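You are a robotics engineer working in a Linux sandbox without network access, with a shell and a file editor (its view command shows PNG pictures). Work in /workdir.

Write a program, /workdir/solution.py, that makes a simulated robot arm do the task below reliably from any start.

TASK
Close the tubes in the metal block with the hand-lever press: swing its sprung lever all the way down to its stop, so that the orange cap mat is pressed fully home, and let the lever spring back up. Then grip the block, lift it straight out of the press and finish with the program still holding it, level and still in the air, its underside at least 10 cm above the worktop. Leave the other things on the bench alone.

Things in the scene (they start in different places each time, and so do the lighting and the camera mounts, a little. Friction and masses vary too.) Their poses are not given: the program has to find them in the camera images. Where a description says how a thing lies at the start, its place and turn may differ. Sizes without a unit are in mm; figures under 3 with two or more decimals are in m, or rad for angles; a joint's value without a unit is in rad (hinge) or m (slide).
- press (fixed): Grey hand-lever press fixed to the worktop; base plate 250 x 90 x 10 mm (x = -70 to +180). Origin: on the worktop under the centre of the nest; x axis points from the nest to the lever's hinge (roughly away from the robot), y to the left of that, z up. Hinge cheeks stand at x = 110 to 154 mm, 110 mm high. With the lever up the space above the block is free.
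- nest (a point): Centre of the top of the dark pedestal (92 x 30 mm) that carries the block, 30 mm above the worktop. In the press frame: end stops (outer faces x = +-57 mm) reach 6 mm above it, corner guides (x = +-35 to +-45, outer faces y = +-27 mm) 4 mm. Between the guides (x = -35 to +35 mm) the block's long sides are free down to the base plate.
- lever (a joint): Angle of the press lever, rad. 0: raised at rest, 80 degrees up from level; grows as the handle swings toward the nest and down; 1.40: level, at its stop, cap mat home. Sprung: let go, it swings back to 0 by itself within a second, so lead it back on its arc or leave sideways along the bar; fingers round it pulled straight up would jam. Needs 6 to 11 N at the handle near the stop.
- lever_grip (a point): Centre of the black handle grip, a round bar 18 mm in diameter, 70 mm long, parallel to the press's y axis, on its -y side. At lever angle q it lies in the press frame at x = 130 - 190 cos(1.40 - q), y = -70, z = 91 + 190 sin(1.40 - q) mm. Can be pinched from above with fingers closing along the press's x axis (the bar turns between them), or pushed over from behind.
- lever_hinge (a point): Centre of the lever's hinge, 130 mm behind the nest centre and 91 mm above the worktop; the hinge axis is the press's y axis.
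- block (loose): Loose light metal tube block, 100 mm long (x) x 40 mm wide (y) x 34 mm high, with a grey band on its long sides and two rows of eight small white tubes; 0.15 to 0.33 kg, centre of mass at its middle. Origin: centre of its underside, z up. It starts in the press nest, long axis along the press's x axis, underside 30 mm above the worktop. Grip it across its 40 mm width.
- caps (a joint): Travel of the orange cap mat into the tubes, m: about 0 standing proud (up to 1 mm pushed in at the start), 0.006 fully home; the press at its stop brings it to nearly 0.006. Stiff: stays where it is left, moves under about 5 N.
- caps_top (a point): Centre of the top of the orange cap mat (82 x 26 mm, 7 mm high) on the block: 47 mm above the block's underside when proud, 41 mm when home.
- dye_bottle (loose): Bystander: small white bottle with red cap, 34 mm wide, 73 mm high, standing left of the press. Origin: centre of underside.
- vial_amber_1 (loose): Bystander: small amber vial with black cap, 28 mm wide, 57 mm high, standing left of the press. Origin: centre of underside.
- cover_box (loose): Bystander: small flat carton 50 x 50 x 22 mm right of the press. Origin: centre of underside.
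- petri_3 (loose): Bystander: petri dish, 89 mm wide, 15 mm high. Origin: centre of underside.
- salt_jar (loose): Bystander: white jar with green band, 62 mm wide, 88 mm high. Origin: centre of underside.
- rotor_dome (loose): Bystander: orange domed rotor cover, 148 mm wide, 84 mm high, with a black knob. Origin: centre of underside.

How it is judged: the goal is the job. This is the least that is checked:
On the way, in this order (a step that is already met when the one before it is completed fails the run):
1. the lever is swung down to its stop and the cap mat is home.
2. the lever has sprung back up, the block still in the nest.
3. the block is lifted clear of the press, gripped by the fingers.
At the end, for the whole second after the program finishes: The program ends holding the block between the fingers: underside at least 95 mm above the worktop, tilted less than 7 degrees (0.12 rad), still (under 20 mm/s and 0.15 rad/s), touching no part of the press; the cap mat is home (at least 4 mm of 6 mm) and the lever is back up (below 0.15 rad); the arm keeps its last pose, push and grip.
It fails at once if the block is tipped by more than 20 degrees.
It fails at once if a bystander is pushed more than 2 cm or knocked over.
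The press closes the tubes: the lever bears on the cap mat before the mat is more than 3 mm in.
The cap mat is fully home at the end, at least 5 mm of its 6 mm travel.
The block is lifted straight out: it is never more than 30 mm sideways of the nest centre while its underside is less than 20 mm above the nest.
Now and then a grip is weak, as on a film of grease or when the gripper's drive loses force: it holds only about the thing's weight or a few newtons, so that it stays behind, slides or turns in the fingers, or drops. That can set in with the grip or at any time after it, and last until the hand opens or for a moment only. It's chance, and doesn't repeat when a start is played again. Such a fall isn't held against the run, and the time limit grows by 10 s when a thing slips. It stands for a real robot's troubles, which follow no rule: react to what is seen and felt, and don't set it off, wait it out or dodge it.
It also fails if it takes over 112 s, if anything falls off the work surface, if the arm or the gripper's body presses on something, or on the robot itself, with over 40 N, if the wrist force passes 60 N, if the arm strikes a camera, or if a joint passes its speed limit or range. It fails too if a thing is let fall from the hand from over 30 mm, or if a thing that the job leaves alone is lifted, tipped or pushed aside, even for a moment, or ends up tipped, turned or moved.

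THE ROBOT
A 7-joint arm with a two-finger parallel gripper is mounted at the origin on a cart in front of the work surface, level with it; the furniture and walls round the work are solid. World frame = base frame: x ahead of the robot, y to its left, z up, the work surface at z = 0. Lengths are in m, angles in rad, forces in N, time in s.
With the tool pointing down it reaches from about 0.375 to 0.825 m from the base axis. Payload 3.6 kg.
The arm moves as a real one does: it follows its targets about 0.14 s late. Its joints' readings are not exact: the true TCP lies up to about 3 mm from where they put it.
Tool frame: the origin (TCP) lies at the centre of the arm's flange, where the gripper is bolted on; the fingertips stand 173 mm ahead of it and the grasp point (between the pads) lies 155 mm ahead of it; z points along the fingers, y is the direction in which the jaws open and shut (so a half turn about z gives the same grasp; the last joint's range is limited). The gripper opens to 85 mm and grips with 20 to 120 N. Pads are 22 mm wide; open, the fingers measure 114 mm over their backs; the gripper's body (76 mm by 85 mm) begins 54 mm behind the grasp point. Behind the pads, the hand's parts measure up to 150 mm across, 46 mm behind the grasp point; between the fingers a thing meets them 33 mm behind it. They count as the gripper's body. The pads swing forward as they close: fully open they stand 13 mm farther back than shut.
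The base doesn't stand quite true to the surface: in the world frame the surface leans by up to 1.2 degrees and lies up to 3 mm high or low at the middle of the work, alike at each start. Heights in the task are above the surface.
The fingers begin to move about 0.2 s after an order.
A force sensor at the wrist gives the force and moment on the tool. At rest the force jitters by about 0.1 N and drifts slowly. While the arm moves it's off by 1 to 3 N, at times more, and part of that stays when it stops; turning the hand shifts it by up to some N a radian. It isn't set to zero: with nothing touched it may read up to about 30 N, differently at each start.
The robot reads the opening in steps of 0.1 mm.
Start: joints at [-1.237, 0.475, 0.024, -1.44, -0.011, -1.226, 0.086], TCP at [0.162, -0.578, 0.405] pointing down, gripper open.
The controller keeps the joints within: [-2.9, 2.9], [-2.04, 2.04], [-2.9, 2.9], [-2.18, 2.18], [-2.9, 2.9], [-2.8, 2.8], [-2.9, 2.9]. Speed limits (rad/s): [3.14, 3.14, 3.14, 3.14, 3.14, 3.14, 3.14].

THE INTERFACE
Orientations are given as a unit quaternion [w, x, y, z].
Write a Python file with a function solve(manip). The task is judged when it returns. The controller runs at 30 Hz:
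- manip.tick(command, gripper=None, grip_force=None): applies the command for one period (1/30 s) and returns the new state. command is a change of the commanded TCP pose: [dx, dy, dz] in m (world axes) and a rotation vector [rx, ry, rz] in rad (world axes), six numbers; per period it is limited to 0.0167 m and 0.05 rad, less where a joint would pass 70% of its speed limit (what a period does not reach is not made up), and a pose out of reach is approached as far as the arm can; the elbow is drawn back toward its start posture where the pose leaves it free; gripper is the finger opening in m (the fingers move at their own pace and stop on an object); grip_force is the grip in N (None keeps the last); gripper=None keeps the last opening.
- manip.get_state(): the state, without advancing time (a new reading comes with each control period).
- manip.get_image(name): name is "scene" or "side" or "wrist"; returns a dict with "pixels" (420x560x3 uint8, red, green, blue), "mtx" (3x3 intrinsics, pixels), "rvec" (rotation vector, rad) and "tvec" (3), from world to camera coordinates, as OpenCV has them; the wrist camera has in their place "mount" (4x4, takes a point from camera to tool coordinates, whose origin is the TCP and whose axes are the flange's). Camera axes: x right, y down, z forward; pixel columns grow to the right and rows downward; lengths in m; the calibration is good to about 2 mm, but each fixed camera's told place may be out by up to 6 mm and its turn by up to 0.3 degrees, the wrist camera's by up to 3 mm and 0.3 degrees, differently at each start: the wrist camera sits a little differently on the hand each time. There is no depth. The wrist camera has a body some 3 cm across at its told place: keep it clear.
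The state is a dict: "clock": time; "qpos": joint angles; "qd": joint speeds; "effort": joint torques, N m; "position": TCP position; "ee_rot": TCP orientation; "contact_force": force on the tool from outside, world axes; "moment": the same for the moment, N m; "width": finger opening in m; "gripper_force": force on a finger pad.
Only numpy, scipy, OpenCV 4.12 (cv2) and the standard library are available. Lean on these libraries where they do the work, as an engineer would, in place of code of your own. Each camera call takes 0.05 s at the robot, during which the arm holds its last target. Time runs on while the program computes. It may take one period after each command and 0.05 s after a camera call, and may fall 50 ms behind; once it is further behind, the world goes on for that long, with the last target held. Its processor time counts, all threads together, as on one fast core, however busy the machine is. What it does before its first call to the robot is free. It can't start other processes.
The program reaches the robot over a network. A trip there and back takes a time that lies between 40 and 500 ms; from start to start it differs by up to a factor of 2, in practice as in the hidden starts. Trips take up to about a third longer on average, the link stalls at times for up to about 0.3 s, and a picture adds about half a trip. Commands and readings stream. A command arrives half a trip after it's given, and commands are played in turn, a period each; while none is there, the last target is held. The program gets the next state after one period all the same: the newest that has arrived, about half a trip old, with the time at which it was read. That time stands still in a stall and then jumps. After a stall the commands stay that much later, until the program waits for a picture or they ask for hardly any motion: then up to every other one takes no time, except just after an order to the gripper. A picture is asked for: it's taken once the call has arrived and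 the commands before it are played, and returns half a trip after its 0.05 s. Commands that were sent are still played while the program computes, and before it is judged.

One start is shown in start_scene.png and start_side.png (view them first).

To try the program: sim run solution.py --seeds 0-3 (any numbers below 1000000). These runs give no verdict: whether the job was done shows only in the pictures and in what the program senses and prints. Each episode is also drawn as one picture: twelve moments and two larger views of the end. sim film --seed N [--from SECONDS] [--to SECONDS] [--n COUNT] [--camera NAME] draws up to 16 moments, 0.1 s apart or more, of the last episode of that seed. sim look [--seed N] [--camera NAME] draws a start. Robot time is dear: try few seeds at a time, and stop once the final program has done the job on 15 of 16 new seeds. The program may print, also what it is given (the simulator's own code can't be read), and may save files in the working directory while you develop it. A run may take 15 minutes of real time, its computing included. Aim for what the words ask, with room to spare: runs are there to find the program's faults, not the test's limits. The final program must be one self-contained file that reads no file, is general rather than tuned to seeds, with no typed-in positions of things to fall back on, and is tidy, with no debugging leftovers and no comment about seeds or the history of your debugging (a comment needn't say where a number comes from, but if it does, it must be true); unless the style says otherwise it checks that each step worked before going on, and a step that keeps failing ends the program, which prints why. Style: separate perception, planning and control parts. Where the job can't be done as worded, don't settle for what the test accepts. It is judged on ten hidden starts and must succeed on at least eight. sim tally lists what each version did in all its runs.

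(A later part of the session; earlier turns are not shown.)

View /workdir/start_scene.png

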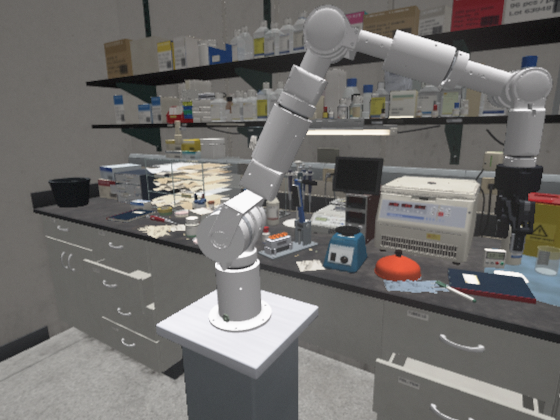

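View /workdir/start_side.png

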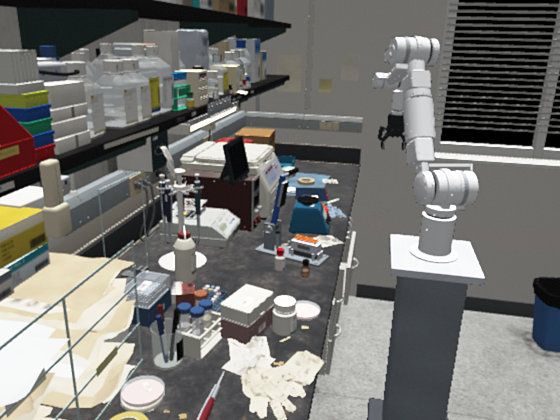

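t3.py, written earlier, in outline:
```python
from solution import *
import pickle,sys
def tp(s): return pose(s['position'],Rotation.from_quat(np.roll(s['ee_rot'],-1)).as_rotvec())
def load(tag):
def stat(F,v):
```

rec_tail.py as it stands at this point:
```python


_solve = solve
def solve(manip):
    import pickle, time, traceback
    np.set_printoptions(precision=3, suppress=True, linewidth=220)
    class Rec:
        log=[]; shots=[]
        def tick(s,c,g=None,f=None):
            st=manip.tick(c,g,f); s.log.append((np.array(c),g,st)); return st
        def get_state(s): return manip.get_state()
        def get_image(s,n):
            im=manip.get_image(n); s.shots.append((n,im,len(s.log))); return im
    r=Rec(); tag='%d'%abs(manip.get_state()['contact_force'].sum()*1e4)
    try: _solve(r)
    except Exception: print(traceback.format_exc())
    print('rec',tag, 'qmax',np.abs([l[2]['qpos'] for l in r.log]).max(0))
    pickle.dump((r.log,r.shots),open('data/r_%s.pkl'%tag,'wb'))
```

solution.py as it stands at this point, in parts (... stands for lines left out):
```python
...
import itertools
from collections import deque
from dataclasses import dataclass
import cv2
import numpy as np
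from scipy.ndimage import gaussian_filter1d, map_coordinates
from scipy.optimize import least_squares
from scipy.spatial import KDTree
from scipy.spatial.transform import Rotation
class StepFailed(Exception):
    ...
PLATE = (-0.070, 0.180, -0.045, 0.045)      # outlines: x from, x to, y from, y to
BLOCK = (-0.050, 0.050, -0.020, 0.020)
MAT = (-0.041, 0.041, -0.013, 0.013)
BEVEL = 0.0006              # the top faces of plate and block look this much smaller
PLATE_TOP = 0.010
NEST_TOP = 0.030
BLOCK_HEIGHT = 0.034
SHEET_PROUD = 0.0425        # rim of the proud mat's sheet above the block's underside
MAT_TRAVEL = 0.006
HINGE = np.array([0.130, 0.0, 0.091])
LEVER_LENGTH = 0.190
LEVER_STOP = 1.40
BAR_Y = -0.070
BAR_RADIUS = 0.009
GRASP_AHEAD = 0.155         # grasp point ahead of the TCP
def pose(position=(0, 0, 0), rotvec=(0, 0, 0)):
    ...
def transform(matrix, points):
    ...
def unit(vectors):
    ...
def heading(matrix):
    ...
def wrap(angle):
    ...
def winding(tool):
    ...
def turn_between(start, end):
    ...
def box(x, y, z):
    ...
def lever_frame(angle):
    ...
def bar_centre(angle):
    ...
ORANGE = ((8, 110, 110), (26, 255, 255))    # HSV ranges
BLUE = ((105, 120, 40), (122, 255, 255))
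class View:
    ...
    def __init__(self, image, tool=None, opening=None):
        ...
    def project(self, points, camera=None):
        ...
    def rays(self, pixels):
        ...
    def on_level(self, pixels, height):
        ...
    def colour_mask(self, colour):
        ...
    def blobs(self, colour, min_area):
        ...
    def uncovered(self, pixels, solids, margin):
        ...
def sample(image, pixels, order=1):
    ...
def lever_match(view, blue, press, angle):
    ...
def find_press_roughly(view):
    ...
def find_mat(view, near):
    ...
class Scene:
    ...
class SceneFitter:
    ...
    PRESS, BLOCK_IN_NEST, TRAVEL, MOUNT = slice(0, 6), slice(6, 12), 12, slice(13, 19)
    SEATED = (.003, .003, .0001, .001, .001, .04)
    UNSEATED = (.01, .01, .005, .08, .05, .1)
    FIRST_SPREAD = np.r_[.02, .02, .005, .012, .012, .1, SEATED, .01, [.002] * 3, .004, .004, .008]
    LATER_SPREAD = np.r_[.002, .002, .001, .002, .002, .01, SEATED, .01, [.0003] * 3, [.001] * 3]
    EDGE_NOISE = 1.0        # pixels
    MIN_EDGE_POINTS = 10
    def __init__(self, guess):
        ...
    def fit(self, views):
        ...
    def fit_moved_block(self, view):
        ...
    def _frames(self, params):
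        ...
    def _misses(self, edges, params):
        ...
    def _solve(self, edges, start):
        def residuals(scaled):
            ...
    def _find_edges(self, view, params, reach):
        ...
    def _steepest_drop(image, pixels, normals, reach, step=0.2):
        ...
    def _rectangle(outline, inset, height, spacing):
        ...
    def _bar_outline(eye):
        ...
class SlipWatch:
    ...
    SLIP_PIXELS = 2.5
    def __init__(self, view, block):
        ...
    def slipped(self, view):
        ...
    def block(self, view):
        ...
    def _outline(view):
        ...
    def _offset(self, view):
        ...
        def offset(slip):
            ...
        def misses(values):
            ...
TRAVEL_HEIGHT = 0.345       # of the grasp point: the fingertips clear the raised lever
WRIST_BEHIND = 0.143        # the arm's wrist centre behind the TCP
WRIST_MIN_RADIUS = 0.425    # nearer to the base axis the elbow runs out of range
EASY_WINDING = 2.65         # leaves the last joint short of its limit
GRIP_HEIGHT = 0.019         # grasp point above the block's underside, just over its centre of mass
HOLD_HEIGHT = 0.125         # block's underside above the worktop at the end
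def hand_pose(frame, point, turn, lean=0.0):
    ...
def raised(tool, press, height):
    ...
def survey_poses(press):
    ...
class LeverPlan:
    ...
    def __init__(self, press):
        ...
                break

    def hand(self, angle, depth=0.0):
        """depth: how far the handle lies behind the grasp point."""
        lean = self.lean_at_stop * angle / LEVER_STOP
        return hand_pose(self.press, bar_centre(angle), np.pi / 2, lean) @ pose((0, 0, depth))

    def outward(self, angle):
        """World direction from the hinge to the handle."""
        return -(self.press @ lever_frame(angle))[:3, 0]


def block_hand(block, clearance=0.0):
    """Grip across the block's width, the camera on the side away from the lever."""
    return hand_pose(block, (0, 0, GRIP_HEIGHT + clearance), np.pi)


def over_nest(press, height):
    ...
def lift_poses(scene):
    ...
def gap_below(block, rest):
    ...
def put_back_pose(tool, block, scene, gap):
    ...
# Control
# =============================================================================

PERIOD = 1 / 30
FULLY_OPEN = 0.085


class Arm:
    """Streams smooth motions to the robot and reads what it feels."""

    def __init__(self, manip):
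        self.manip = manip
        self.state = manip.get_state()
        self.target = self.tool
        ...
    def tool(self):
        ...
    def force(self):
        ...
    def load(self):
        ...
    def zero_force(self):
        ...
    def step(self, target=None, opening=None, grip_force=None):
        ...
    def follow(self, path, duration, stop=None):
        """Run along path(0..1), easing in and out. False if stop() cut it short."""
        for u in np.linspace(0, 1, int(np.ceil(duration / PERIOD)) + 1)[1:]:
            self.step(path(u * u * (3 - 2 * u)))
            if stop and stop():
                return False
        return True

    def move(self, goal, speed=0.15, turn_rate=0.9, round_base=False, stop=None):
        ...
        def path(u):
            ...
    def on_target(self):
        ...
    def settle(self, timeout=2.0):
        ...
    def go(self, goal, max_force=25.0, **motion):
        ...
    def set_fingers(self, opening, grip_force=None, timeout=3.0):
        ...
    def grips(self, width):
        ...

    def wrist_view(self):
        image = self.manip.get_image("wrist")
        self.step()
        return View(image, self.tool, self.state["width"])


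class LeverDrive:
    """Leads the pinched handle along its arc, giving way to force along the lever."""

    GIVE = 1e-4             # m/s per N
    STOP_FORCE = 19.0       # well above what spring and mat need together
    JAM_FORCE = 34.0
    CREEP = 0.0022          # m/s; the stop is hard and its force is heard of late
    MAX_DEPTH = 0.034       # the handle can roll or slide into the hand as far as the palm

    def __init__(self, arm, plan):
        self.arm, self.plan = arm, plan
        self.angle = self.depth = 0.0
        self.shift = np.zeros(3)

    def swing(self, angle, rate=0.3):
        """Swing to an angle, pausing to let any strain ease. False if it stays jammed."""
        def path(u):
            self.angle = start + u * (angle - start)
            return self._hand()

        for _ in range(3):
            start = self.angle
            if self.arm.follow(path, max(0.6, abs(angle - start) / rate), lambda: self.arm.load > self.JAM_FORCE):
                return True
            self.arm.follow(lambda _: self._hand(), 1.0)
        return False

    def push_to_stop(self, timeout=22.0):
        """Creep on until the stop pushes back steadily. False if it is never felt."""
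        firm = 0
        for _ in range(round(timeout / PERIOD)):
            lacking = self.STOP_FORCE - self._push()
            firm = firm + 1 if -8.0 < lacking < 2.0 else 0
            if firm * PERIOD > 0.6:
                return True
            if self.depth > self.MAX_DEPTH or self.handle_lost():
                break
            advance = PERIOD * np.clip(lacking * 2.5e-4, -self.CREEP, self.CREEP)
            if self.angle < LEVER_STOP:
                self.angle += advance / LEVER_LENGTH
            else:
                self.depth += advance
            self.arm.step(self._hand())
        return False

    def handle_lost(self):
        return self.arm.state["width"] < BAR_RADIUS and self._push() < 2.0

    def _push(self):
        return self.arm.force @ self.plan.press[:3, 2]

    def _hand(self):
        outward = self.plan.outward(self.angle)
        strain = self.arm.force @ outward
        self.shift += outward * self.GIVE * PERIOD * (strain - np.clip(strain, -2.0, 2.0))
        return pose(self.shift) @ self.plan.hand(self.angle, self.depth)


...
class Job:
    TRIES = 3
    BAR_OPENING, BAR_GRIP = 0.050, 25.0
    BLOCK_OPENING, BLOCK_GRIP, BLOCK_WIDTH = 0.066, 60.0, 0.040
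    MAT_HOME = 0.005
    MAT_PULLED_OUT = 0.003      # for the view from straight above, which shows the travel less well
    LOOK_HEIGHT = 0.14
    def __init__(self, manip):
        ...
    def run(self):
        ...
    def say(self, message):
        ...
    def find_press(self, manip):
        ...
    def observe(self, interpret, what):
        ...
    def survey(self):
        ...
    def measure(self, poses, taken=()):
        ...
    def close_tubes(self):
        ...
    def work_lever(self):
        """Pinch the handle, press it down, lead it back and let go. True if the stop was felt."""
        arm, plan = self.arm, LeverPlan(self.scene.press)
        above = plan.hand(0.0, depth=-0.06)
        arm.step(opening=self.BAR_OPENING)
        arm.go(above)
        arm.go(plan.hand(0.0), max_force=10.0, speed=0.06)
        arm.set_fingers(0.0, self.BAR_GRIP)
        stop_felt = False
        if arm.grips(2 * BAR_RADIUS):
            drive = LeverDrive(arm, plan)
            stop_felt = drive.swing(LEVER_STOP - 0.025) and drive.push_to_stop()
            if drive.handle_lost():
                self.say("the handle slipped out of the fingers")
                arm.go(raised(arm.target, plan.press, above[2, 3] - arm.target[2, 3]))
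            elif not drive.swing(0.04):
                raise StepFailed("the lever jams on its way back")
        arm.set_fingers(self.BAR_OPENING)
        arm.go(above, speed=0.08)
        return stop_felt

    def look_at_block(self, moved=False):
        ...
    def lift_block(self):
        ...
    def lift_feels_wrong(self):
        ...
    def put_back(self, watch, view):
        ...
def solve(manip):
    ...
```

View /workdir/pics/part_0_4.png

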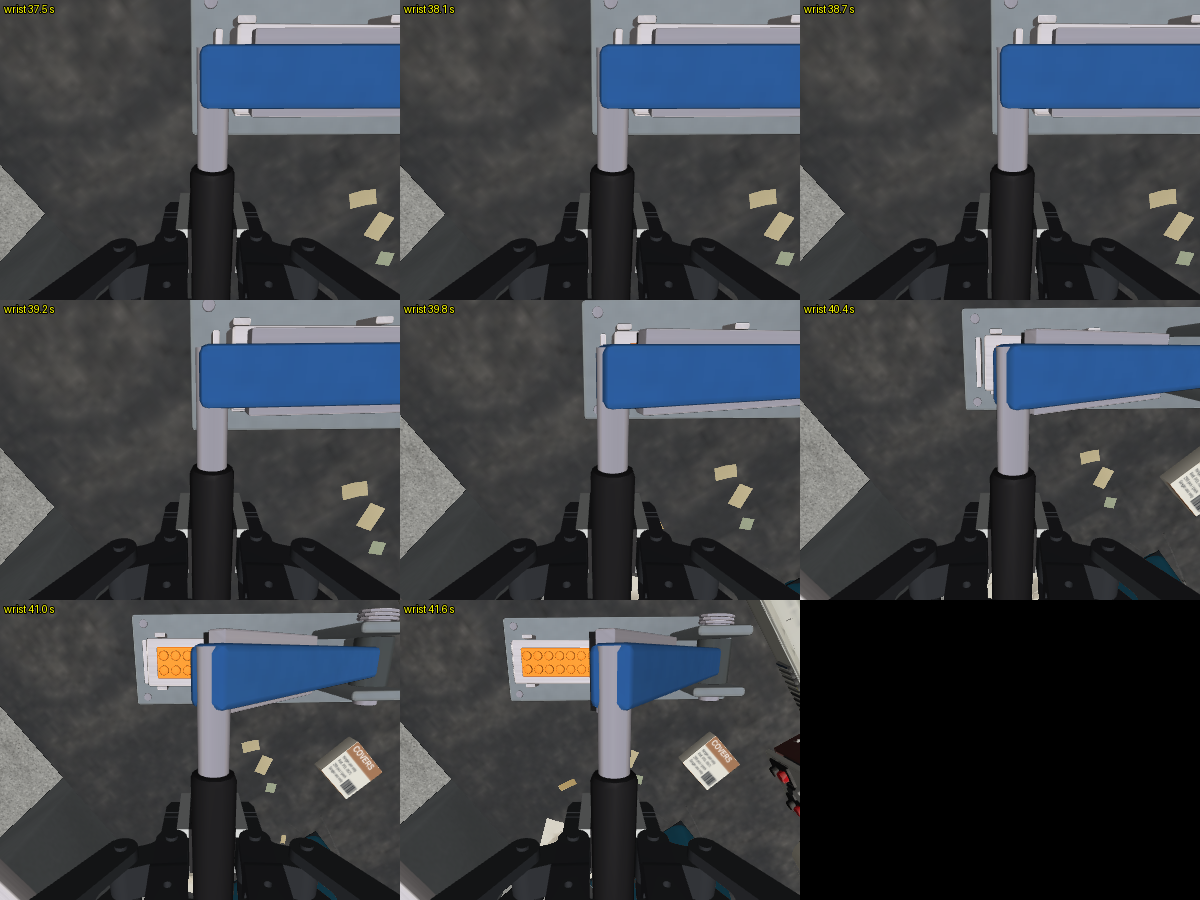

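```bash
cd /workdir; python3 - <<'E'
s=open('solution.py').read()
def rep(a,b):
    global s
    assert s.count(a)==1,a
    s=s.replace(a,b)
def cut(a,b,new):
    global s
    i=s.index(a); j=s.index(b,i); s=s[:i]+new+s[j:]
cut("class LeverDrive","    def push_to_stop",'''class LeverDrive:
    """Leads the pinched handle along its arc, giving way to force along the lever.

    As the handle turns between the pads, the spring rolls it deeper into the hand.
    On the way up the path must allow for that, or the handle wedges against the rear pad.
    """

    GIVE = 1e-4             # m/s per N
    STOP_FORCE = 19.0       # well above what spring and mat need together
    SLOW_LOADS = (12.0, 24.0)   # a swing slows down from the first load and waits at the second
    CREEP = 0.0022          # m/s; the stop is hard and its force is heard of late
    PINCH_DEPTH = -0.007    # near the fingertips, which leaves room to roll
    PALM_DEPTH = 0.024

    def __init__(self, arm, plan):
        self.arm, self.plan = arm, plan
        self.angle, self.depth = 0.0, self.PINCH_DEPTH
        self.shift = np.zeros(3)

    def swing(self, goal, rate=0.28):
        """Swing to an angle, waiting for any strain to ease. False if it stays jammed."""
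        start, progress, pace = self.angle, 0.0, 1.0
        duration = max(0.6, abs(goal - start) / rate)
        for _ in range(round((duration + 8.0) / PERIOD)):
            load = self.arm.load if goal > start else abs(self._strain())
            pace += 0.3 * (np.interp(load, self.SLOW_LOADS, (1.0, 0.0)) - pace)
            progress = min(1.0, progress + pace * PERIOD / duration)
            angle = start + ease(progress) * (goal - start)
            if goal < start and self._handle_depth() < self.PALM_DEPTH:
                self.depth += self.plan.roll(self.angle - angle)
            self.angle = angle
            self.arm.step(self._hand())
            if progress == 1.0:
                return True
        return False

''')
rep("self.depth > self.MAX_DEPTH","self._handle_depth() > self.PALM_DEPTH + 0.010")
cut("    def _hand(self)","        return pose(self.shift)",'''    def _strain(self):
        return self.arm.force @ self.plan.outward(self.angle)

    def _handle_depth(self):
        return self.depth + self.shift @ self.arm.target[:3, 2]

    def _hand(self):
        strain = self._strain()
        self.shift += self.plan.outward(self.angle) * self.GIVE * PERIOD * (strain - np.clip(strain, -2.0, 2.0))
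''')
rep('''    def outward(self''','''    def roll(self, swing):
        """How far the handle rolls along a pad during a swing by that angle."""
        return BAR_RADIUS * swing * (1 + self.lean_at_stop / LEVER_STOP)

    def outward(self''')
rep("path(u * u * (3 - 2 * u))","path(ease(u))")
rep('''class Arm:''','''def ease(u):
    return u * u * (3 - 2 * u)


class Arm:''')
rep("arm.go(plan.hand(0.0), max","arm.go(plan.hand(0.0, LeverDrive.PINCH_DEPTH), max")
rep("timeout=22.0","timeout=25.0")
open('solution.py','w').write(s)
t=open('rec_tail.py').read()
t=t.replace("    try: _solve(r)\n","""    sw=LeverDrive.swing
    def swing(s,*a):
        i=len(r.log); d=s._handle_depth(); ok=sw(s,*a)
        print('  swing',ok,'%.1fs'%((len(r.log)-i)/30),'peak %.0f'%max(np.linalg.norm(l[2]['contact_force']-s.arm.force_offset) for l in r.log[i+25:] or r.log[-1:]),'depth %.1f->%.1f'%(d*1e3,s._handle_depth()*1e3),'lean %.2f w %.1f'%(s.plan.lean_at_stop,s.arm.state['width']*1e3)); return ok
    LeverDrive.swing=swing
    try: _solve(r)
""")
open('rec_tail.py','w').write(t)
E
cat solution.py rec_tail.py > dev.py; sim run dev.py --seeds 4,7,17,25
```

```text
seed 4: ran (71.08 s, 0.12 s of it while the program computed)
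  peaks (forces smoothed over 0.04 s; joint_speed as a share of its limit): {'wrist_N': 31.62, 'joint_speed': 0.42}
  printed:
    [ 17.9 s] press at [ 0.534  0.2   -0.005], turned -0.58 rad
      swing True 5.3s peak 19 depth -7.0->-9.0 lean 0.00 w 17.0
      swing True 6.6s peak 31 depth 7.2->14.9 lean 0.00 w 17.1
    [ 52.8 s] stop felt: True, mat in by 6.2 mm, lever up: True
    [ 69.4 s] done: holding the block above the press
    rec 190673 qmax [1.241 0.671 0.427 1.942 0.219 1.557 2.202]
seed 7: ran (68.54 s, 0.18 s of it while the program computed)
  peaks (forces smoothed over 0.04 s; joint_speed as a share of its limit): {'wrist_N': 42.45, 'joint_speed': 0.41}
  printed:
    [ 17.7 s] press at [ 0.487  0.337 -0.002], turned -0.47 rad
      swing True 5.3s peak 18 depth -7.0->-9.3 lean 0.00 w 17.0
      swing True 7.2s peak 44 depth 7.0->12.3 lean 0.00 w 17.0
    [ 51.9 s] stop felt: True, mat in by 6.3 mm, lever up: True
    [ 66.9 s] done: holding the block above the press
    rec 64933 qmax [1.241 0.693 0.459 1.881 0.259 1.605 2.347]
seed 17: stopped at 40.22 s: the force at the wrist passed 60 N (40.22 s, 0.14 s of it while the program computed)
  peaks (forces smoothed over 0.04 s; joint_speed as a share of its limit): {'wrist_N': 60.16, 'joint_speed': 0.4}
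  printed:
    [ 18.5 s] press at [ 0.418  0.114 -0.   ], turned -0.38 rad
      swing True 5.2s peak 17 depth -7.0->-8.6 lean 0.30 w 17.0
seed 25: ran (65.89 s, 0.13 s of it while the program computed)
  peaks (forces smoothed over 0.04 s; joint_speed as a share of its limit): {'wrist_N': 40.19, 'joint_speed': 0.48}
  printed:
    [ 16.5 s] press at [ 0.515  0.07  -0.003], turned 0.14 rad
      swing True 5.3s peak 17 depth -7.0->-9.2 lean 0.00 w 17.0
      swing True 8.7s peak 40 depth -0.1->1.8 lean 0.00 w 17.0
    [ 48.4 s] stop felt: True, mat in by 5.5 mm, lever up: True
    [ 64.2 s] done: holding the block above the press
    rec 81358 qmax [1.241 0.558 0.436 1.961 0.241 1.483 2.883]
seed 4 drawn, picture: /workdir/pics/film_21_4.png
seed 7 drawn, picture: /workdir/pics/film_21_7.png
seed 17 drawn, picture: /workdir/pics/film_21_17.png
seed 25 drawn, picture: /workdir/pics/film_21_25.png
4 run
```

```bash
cd /workdir; cat > t5.py <<'E'
from t3 import *
for tag in sys.argv[1:]:
    V,side=load(tag); log=pickle.load(open('data/r_%s.pkl'%tag,'rb'))[0]
    P=SceneFitter(find_mat(V[0],find_press_roughly(side))).fit(V[:4]).press
    i0=[i for i,l in enumerate(log) if l[1]==0][0]; i1=[i for i,l in enumerate(log) if l[1] and l[1]>.045 and i>i0][0]
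    f0=log[i0][2]['contact_force'];m0=log[i0][2]['moment']; last=9; print(tag,'t elev R | Frad Ftan Fy | My | w grip');lt=0
    for c,g,s in log[i0:i1+15]:
        T=np.linalg.inv(P)@tp(s); d=transform(T,(0,0,.155))-HINGE; e=np.arctan2(d[2],-d[0])
        if abs(e-last)<.07 and s['clock']-lt<1: continue
        last=e;lt=s['clock']; f=(s['contact_force']-f0)@P[:3,:3]; m=(s['moment']-m0)@P[:3,:3]
        print('%.1f %.2f %.1f | %5.1f %5.1f %5.1f | %5.2f | %.1f %.0f'%(lt,e,1e3*np.hypot(d[0],d[2]),-f[0]*np.cos(e)+f[2]*np.sin(e),f[0]*np.sin(e)+f[2]*np.cos(e),f[1],(m-np.cross(T[:3,2]*.155,f))[1],s['width']*1e3,s['gripper_force']))
E
python3 t5.py 64933 81358
```

```text
64933 t elev R | Frad Ftan Fy | My | w grip
20.5 1.41 197.3 |   0.0   0.0   0.0 |  0.00 | 50.0 0
21.5 1.41 197.2 |   6.9  -3.5  -3.2 |  0.19 | 17.0 29
22.5 1.39 197.1 |  17.1   2.7  -1.0 | -0.13 | 17.0 30
23.0 1.32 196.5 |  14.3   3.4  -1.2 | -0.43 | 17.0 30
23.5 1.24 195.8 |  10.7   3.7  -0.3 | -0.52 | 17.0 31
23.9 1.16 195.0 |   7.8   4.5   0.2 | -0.47 | 17.0 31
24.1 1.09 194.3 |   5.6   5.5   0.2 | -0.33 | 17.0 31
24.3 1.02 193.6 |   5.9   5.7   1.1 | -0.44 | 17.0 32
24.5 0.94 192.9 |   5.4   5.6  -0.7 | -0.50 | 17.0 32
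24.6 0.87 192.3 |   5.5   5.3  -0.6 | -0.58 | 17.0 33
24.8 0.79 191.7 |   5.0   5.3  -0.8 | -0.58 | 17.0 33
25.0 0.72 191.2 |   3.4   5.6  -0.8 | -0.55 | 17.0 34
25.2 0.64 190.7 |   3.6   6.8  -0.4 | -0.49 | 17.0 34
25.4 0.56 190.3 |   3.1   6.7  -1.3 | -0.45 | 17.0 35
25.6 0.48 189.9 |   2.9   6.7  -1.1 | -0.51 | 17.0 36
25.8 0.40 189.7 |   3.0   6.3  -1.3 | -0.59 | 17.0 36
26.0 0.33 189.5 |   2.9   6.9  -2.6 | -0.52 | 17.0 37
26.3 0.26 189.5 |   3.3   6.9  -4.1 | -0.56 | 17.0 37
26.5 0.19 189.5 |   2.3   7.2  -4.7 | -0.44 | 17.0 38
26.9 0.11 189.6 |   2.6   8.1  -5.6 | -0.51 | 17.0 39
27.9 0.07 189.7 |   2.5   7.7  -6.2 | -0.53 | 17.0 39
28.9 0.06 189.7 |   2.7   8.2  -6.2 | -0.61 | 17.0 39
29.9 0.05 189.8 |   3.0   8.2  -6.8 | -0.61 | 17.0 39
30.9 0.04 189.8 |   3.8  10.5  -7.4 | -0.59 | 17.0 40
31.9 0.03 189.9 |   3.4  10.4  -7.2 | -0.54 | 17.0 40
33.0 0.02 189.9 |   3.0  10.7  -7.1 | -0.50 | 17.0 40
34.0 0.00 189.9 |   2.9  10.8  -7.6 | -0.56 | 17.0 40
35.0 -0.01 190.0 |   2.7  10.5  -7.5 | -0.55 | 17.0 40
36.1 -0.02 190.0 |   2.6  10.8  -7.7 | -0.58 | 17.0 40
37.1 -0.03 190.1 |   3.3  16.3  -9.1 | -0.49 | 17.0 41
38.1 -0.03 190.1 |   4.5  21.7 -10.5 | -0.44 | 17.0 41
39.0 0.04 189.9 |  -2.6   1.2   0.0 |  0.70 | 17.0 39
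39.3 0.12 189.5 |  -1.1   0.7  -0.3 |  0.67 | 17.0 40
39.6 0.20 188.9 |  -1.0   0.0  -3.0 |  0.64 | 17.0 40
39.8 0.28 188.5 |   0.9   0.2  -5.4 |  0.72 | 17.0 40
40.0 0.36 188.3 |   2.1   0.3  -6.5 |  0.75 | 17.0 40
40.2 0.43 188.2 |   3.2  -0.0  -6.9 |  0.73 | 17.0 39
40.5 0.52 188.2 |   7.6   0.2  -8.4 |  0.77 | 17.0 39
40.7 0.60 188.2 |  15.2  -0.6 -11.2 |  0.76 | 17.0 39
40.9 0.68 188.3 |  23.3  -0.9 -13.9 |  0.98 | 17.0 39
41.1 0.75 188.5 |  33.8   0.1 -17.2 |  1.25 | 17.0 39
41.3 0.82 188.3 |  38.8   0.4 -18.4 |  1.11 | 17.0 40
41.5 0.89 187.7 |  34.3  -0.7 -16.5 |  0.92 | 17.0 40
42.5 0.90 187.6 |  26.5  -0.5 -14.7 |  0.86 | 17.0 40
43.6 0.92 187.8 |  11.2  -1.4  -9.3 |  0.78 | 17.0 38
44.0 1.00 188.4 |   3.4  -1.9  -6.0 |  0.66 | 17.0 37
44.3 1.07 188.1 |   8.3  -1.1  -7.9 |  0.69 | 17.0 37
44.6 1.15 187.3 |  11.4  -1.0  -8.3 |  0.71 | 17.0 38
44.9 1.22 186.6 |  13.7  -1.5  -8.1 |  0.64 | 17.0 39
45.3 1.30 185.8 |  13.2  -1.2  -6.6 |  0.68 | 17.0 40
81358 t elev R | Frad Ftan Fy | My | w grip
19.4 1.41 197.3 |   0.0   0.0   0.0 |  0.00 | 50.0 0
20.4 1.41 197.3 |  10.6  -6.2   0.3 |  0.35 | 17.0 30
21.4 1.38 197.1 |  17.1   3.0   0.8 | -0.13 | 17.0 30
22.1 1.31 196.7 |  10.7   4.4   1.1 | -0.47 | 17.0 30
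22.4 1.24 196.0 |   6.9   5.1   0.8 | -0.49 | 17.0 30
22.7 1.16 195.3 |   4.6   5.2  -0.3 | -0.65 | 17.0 31
22.9 1.08 194.7 |   0.6   5.8  -0.8 | -0.67 | 17.0 31
23.1 1.00 195.2 |  -0.7   6.1  -0.6 | -0.64 | 17.0 30
23.3 0.93 195.5 |  -2.1   5.2  -0.6 | -0.63 | 17.0 30
23.5 0.86 195.7 |  -0.4   6.5  -0.6 | -0.59 | 17.0 29
23.7 0.79 195.9 |   0.5   6.1  -0.4 | -0.71 | 17.0 29
23.9 0.71 195.5 |  -0.2   6.1  -0.8 | -0.64 | 17.0 29
24.1 0.63 194.7 |  -2.1   6.4  -1.5 | -0.70 | 17.0 29
24.3 0.56 194.0 |  -3.7   6.4  -2.1 | -0.70 | 17.0 30
24.5 0.48 193.9 |  -2.4   7.3  -2.1 | -0.73 | 17.0 29
24.7 0.41 193.5 |  -1.7   7.0  -1.1 | -0.62 | 17.0 29
24.9 0.33 192.7 |  -0.5   6.1  -2.0 | -0.66 | 17.0 30
25.2 0.25 192.1 |   0.2   7.6  -1.1 | -0.58 | 17.0 30
25.5 0.18 191.5 |   1.0   7.4  -0.8 | -0.59 | 17.0 31
25.9 0.10 191.0 |   1.5   7.7  -0.7 | -0.54 | 17.0 31
26.9 0.08 190.9 |   2.2   9.8  -0.4 | -0.42 | 17.0 32
27.9 0.07 190.8 |   2.2   9.6  -0.4 | -0.41 | 17.0 32
28.9 0.06 190.7 |   2.4  10.0  -0.3 | -0.49 | 17.0 32
30.0 0.05 190.7 |   2.5  10.2  -0.6 | -0.51 | 17.0 32
31.0 0.03 190.6 |   2.4  10.1  -0.9 | -0.51 | 17.0 32
32.0 0.02 190.6 |   2.2  11.7  -0.2 | -0.48 | 17.0 32
33.0 0.02 190.6 |   2.9  22.8   0.8 | -0.41 | 17.0 33
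34.0 0.05 190.8 |  -5.9   5.7  -1.8 | -0.21 | 17.0 32
34.4 0.12 191.2 |  -6.1   2.2  -1.8 |  0.28 | 17.0 31
34.7 0.20 191.4 |  -5.2   2.8  -1.2 |  0.41 | 17.0 32
35.0 0.28 191.4 |  -3.0  -0.1  -1.1 |  0.47 | 17.0 33
35.1 0.35 191.4 |   3.3   0.2  -0.2 |  0.77 | 17.0 33
35.4 0.43 191.7 |  12.4   1.2   1.4 |  0.92 | 17.0 33
35.6 0.50 192.0 |  19.5   0.2   1.1 |  1.02 | 17.0 33
35.8 0.59 192.5 |  26.7   0.3   1.9 |  1.35 | 17.0 33
36.0 0.66 193.0 |  33.4  -1.2   3.2 |  1.17 | 17.0 33
36.2 0.75 193.8 |  39.7  -1.1   4.4 |  1.29 | 17.0 33
37.3 0.77 194.1 |  35.8  -0.8   4.1 |  1.20 | 17.0 33
38.3 0.78 194.5 |  16.8  -0.6   1.9 |  0.84 | 17.0 31
38.8 0.86 195.4 |  10.0  -0.6   0.7 |  0.68 | 17.0 30
39.1 0.93 196.0 |  19.6  -1.5   1.5 |  0.94 | 17.0 31
39.3 1.00 196.5 |  25.4  -0.7   3.4 |  1.09 | 17.0 31
39.6 1.08 196.1 |  27.1  -1.1   2.2 |  0.94 | 17.0 32
39.8 1.15 195.6 |  27.1  -1.2   1.6 |  0.77 | 17.0 32
40.8 1.19 195.6 |  13.2  -1.2  -0.4 |  0.69 | 17.0 31
41.6 1.26 195.1 |   9.7  -1.5  -0.7 |  0.63 | 17.0 31
```

```bash
cd /workdir; python3 - <<'E'
s=open('solution.py').read()
def rep(a,b):
    global s
    assert s.count(a)==1,a
    s=s.replace(a,b)
def cut(a,b,new):
    global s
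    i=s.index(a); j=s.index(b,i); s=s[:i]+new+s[j:]
cut("class LeverDrive","    def push_to_stop",'''class LeverDrive:
    """Leads the handle along its arc, giving way to any force that does not turn the lever."""

    GIVE = 1.4e-4           # m/s per N
    STOP_FORCE = 19.0       # well above what spring and mat need together
    SLOW_LOADS = (14.0, 26.0)   # a swing slows down from the first load and waits at the second
    CREEP = 0.0025          # m/s; the stop is hard and its force is heard of late
    PINCH_DEPTH = -0.004    # toward the fingertips, which leaves the handle room to roll
    PALM_DEPTH = 0.024
    LOOSE_ANGLE, LOOSE_OPENING = 0.92, 0.022
    SLIDING_ANGLE = 0.35    # nearer to rest than this the handle slides on a pad without wedging

    def __init__(self, arm, plan):
        self.arm, self.plan = arm, plan
        self.angle, self.depth = 0.0, self.PINCH_DEPTH
        self.shift = np.zeros(3)

    def press_down(self):
        """True if the lever was felt to reach its stop."""
        # Giving way to small strain here would let the handle roll into the palm.
        return self.swing(LEVER_STOP - 0.025, tolerated=8.0) and self.push_to_stop()

    def lead_back(self):
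        """True if the lever was led back to just short of its rest.

        A pinched handle wedges itself between the pads on the way up. So the pinch is
        eased as soon as the lever is steep enough to rest against the rear pad alone.
        """
        if self.angle > self.LOOSE_ANGLE:
            self.swing(self.LOOSE_ANGLE)
        self.arm.set_fingers(self.LOOSE_OPENING)
        return self.swing(0.05, rolling=True)

    def swing(self, goal, tolerated=3.0, rolling=False, rate=0.28):
        """Swing to an angle, waiting for any strain to ease. False if it stays jammed.

        rolling: the hand sinks as the turning handle rolls up the rear pad.
        """
        start, progress, pace = self.angle, 0.0, 1.0
        duration = max(0.6, abs(goal - start) / rate)
        for _ in range(round((duration + 8.0) / PERIOD)):
            load = self.arm.load if goal > start else np.linalg.norm(self._strain())
            pace += 0.3 * (np.interp(load, self.SLOW_LOADS, (1.0, 0.0)) - pace)
            progress = min(1.0, progress + pace * PERIOD / duration)
            angle = start + ease(progress) * (goal - start)
            if rolling and angle > self.SLIDING_ANGLE and self._handle_depth() < self.PALM_DEPTH:
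                self.depth += self.plan.roll(self.angle - angle)
            self.angle = angle
            self.arm.step(self._hand(tolerated))
            if progress == 1.0:
                return True
        return False

''')
cut("    def _strain(self)","    def _handle_depth",'''    def _strain(self):
        force, along = self.arm.force, self.plan.tangent(self.angle)
        return force - along * (force @ along)

''')
cut("    def _hand(self)","        return pose(self.shift)",'''    def _hand(self, tolerated=3.0):
        strain = self._strain()
        self.shift += self.GIVE * PERIOD * strain * (1 - tolerated / max(np.linalg.norm(strain), tolerated))
''')
cut("    def outward(self","def block_hand",'''    def tangent(self, angle):
        """World direction in which the handle springs back."""
        return (self.press @ lever_frame(angle))[:3, 2]


''')
rep("drive.swing(LEVER_STOP - 0.025) and drive.push_to_stop()","drive.press_down()")
rep("drive.swing(0.04)","drive.lead_back()")
open('solution.py','w').write(s)
t=open('rec_tail.py').read().replace("s,*a)","s,*a,**k)");open('rec_tail.py','w').write(t)
E
cat solution.py rec_tail.py > dev.py; sim run dev.py --seeds 7,17,25; python3 t5.py 64933 81358 | awk '$1>33 || $1<0'
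```

```text
seed 7: ran (91.12 s, 0.17 s of it while the program computed)
  peaks (forces smoothed over 0.04 s; joint_speed as a share of its limit): {'wrist_N': 30.68, 'joint_speed': 0.41}
  printed:
    [ 17.7 s] press at [ 0.487  0.337 -0.002], turned -0.47 rad
      swing True 5.2s peak 19 depth -4.0->-5.3 lean 0.00 w 17.1
      swing True 1.7s peak 9 depth 10.5->10.6 lean 0.00 w 17.1
      swing True 4.3s peak 31 depth 10.6->21.7 lean 0.00 w 22.0
    [ 50.6 s] stop felt: True, mat in by 6.2 mm, lever up: True
    [ 65.7 s] the grip on the block does not hold
    [ 77.5 s] the grip on the block does not hold
    [ 89.5 s] done: holding the block above the press
    rec 64933 qmax [1.241 0.7   0.459 1.888 0.259 1.606 2.347]
seed 17: ran (70.31 s, 0.26 s of it while the program computed)
  peaks (forces smoothed over 0.04 s; joint_speed as a share of its limit): {'wrist_N': 56.4, 'joint_speed': 0.45}
  printed:
    [ 18.5 s] press at [ 0.418  0.114 -0.   ], turned -0.38 rad
      swing True 5.0s peak 16 depth -4.0->-5.0 lean 0.30 w 17.1
      swing True 1.7s peak 10 depth 9.0->9.0 lean 0.30 w 17.1
      swing True 4.6s peak 58 depth 9.0->22.0 lean 0.30 w 22.0
    [ 51.8 s] stop felt: True, mat in by 5.6 mm, lever up: True
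    [ 68.6 s] done: holding the block above the press
    rec 124277 qmax [1.241 0.499 0.238 2.081 0.225 1.408 2.482]
seed 25: ran (66.63 s, 0.15 s of it while the program computed)
  peaks (forces smoothed over 0.04 s; joint_speed as a share of its limit): {'wrist_N': 27.3, 'joint_speed': 0.49}
  printed:
    [ 16.5 s] press at [ 0.515  0.07  -0.003], turned 0.14 rad
      swing True 5.2s peak 19 depth -4.0->-5.6 lean 0.00 w 17.1
      swing True 1.7s peak 9 depth 9.9->10.0 lean 0.00 w 17.1
      swing True 3.6s peak 28 depth 10.0->17.1 lean 0.00 w 22.0
    [ 49.1 s] stop felt: True, mat in by 5.7 mm, lever up: True
    [ 65.0 s] done: holding the block above the press
    rec 81358 qmax [1.241 0.558 0.436 1.971 0.241 1.483 2.883]
seed 7 drawn, picture: /workdir/pics/film_24_7.png
seed 17 drawn, picture: /workdir/pics/film_24_17.png
seed 25 drawn, picture: /workdir/pics/film_24_25.png
3 run
64933 t elev R | Frad Ftan Fy | My | w grip
33.8 -0.02 190.0 |   1.8  10.6  -2.8 | -0.48 | 17.1 40
34.8 -0.03 190.0 |   1.7  11.2  -2.9 | -0.54 | 17.1 40
35.8 -0.04 190.1 |   1.8  10.9  -3.1 | -0.55 | 17.1 40
36.8 -0.04 190.2 |   3.2  21.7  -4.9 | -0.37 | 17.1 41
37.8 -0.02 190.0 |  -2.9   4.4   4.7 | -0.05 | 17.1 40
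38.1 0.06 189.6 |  -4.7   0.8   5.7 |  0.64 | 17.1 40
38.3 0.13 188.8 |  -4.5  -0.9   6.1 |  0.51 | 17.1 40
38.5 0.21 188.0 |  -5.7   1.6   6.4 |  0.89 | 17.1 41
38.7 0.29 187.1 |  -4.5   0.0   6.3 |  0.73 | 17.1 41
38.9 0.36 186.1 |  -5.8   1.5   7.5 |  0.78 | 17.1 42
39.5 0.43 180.4 |  -4.7   3.7   0.4 |  0.17 | 22.0 0
40.5 0.51 179.4 |  -9.5   1.5  -0.3 |  0.09 | 22.0 2
40.7 0.58 178.1 | -11.0   1.7   0.6 |  0.19 | 22.0 3
41.0 0.66 176.7 | -12.4   0.7   1.1 |  0.19 | 22.0 4
41.1 0.74 175.5 | -12.5   1.5   1.2 |  0.25 | 22.0 4
41.3 0.82 174.4 | -19.1   0.2   2.7 |  0.28 | 22.0 7
41.5 0.89 173.5 | -30.4  -1.3   5.8 |  0.44 | 22.0 12
41.6 0.96 172.5 | -29.9  -1.7   5.6 |  0.31 | 22.0 12
41.8 1.04 171.5 | -29.9  -0.9   5.0 |  0.41 | 22.0 11
42.9 1.11 170.4 | -14.3   0.5  -1.2 |  0.14 | 22.0 7
43.6 1.23 168.9 | -10.8   1.0  -3.0 |  0.16 | 22.0 4
43.9 1.30 168.4 | -11.1   1.2  -3.8 |  0.17 | 22.0 4
81358 t elev R | Frad Ftan Fy | My | w grip
33.4 -0.02 190.5 |   3.8  11.5   0.2 | -0.68 | 17.1 40
34.4 -0.03 190.5 |   3.5  12.1   0.2 | -0.70 | 17.1 40
35.4 -0.04 190.6 |   3.2  15.3   0.4 | -0.54 | 17.1 41
36.4 -0.04 190.6 |   5.2  22.1   0.4 | -0.47 | 17.1 41
37.2 0.04 190.3 |  -7.7   0.5  -1.5 |  0.68 | 17.1 39
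37.4 0.11 189.7 |  -6.5   0.5  -1.4 |  0.64 | 17.1 40
37.6 0.19 188.8 |  -7.4  -0.2  -0.0 |  0.82 | 17.1 41
37.8 0.27 187.9 |  -6.7   0.9  -0.5 |  0.77 | 17.1 41
38.1 0.37 186.6 |  -7.5  -1.0  -1.4 |  0.84 | 17.1 42
39.2 0.43 185.8 |  -5.0   2.9  -1.5 | -0.10 | 22.0 3
39.7 0.50 184.4 |  -5.9   2.4  -1.8 | -0.07 | 22.0 3
40.0 0.58 182.9 |  -9.7   1.8  -1.9 |  0.03 | 22.0 4
40.2 0.66 181.3 | -20.9   1.0  -2.6 |  0.08 | 22.0 8
40.4 0.74 179.9 | -25.8  -0.2  -3.0 |  0.17 | 22.0 9
40.6 0.81 178.5 | -27.7  -0.5  -2.7 |  0.25 | 22.0 9
40.8 0.89 178.6 |  -8.9   1.5  -0.9 |  0.05 | 22.0 3
41.4 0.97 176.7 |  -0.1   1.9  -0.0 | -0.01 | 22.0 1
41.6 1.04 175.3 |  -0.5   1.6  -0.3 | -0.04 | 22.0 1
41.8 1.12 174.2 |  -3.7   1.1   1.0 | -0.02 | 22.0 1
42.0 1.20 174.0 |  -3.0   1.5   1.2 |  0.04 | 22.0 1
42.3 1.28 173.9 |  -2.4   1.5   0.6 |  0.02 | 22.0 1
```

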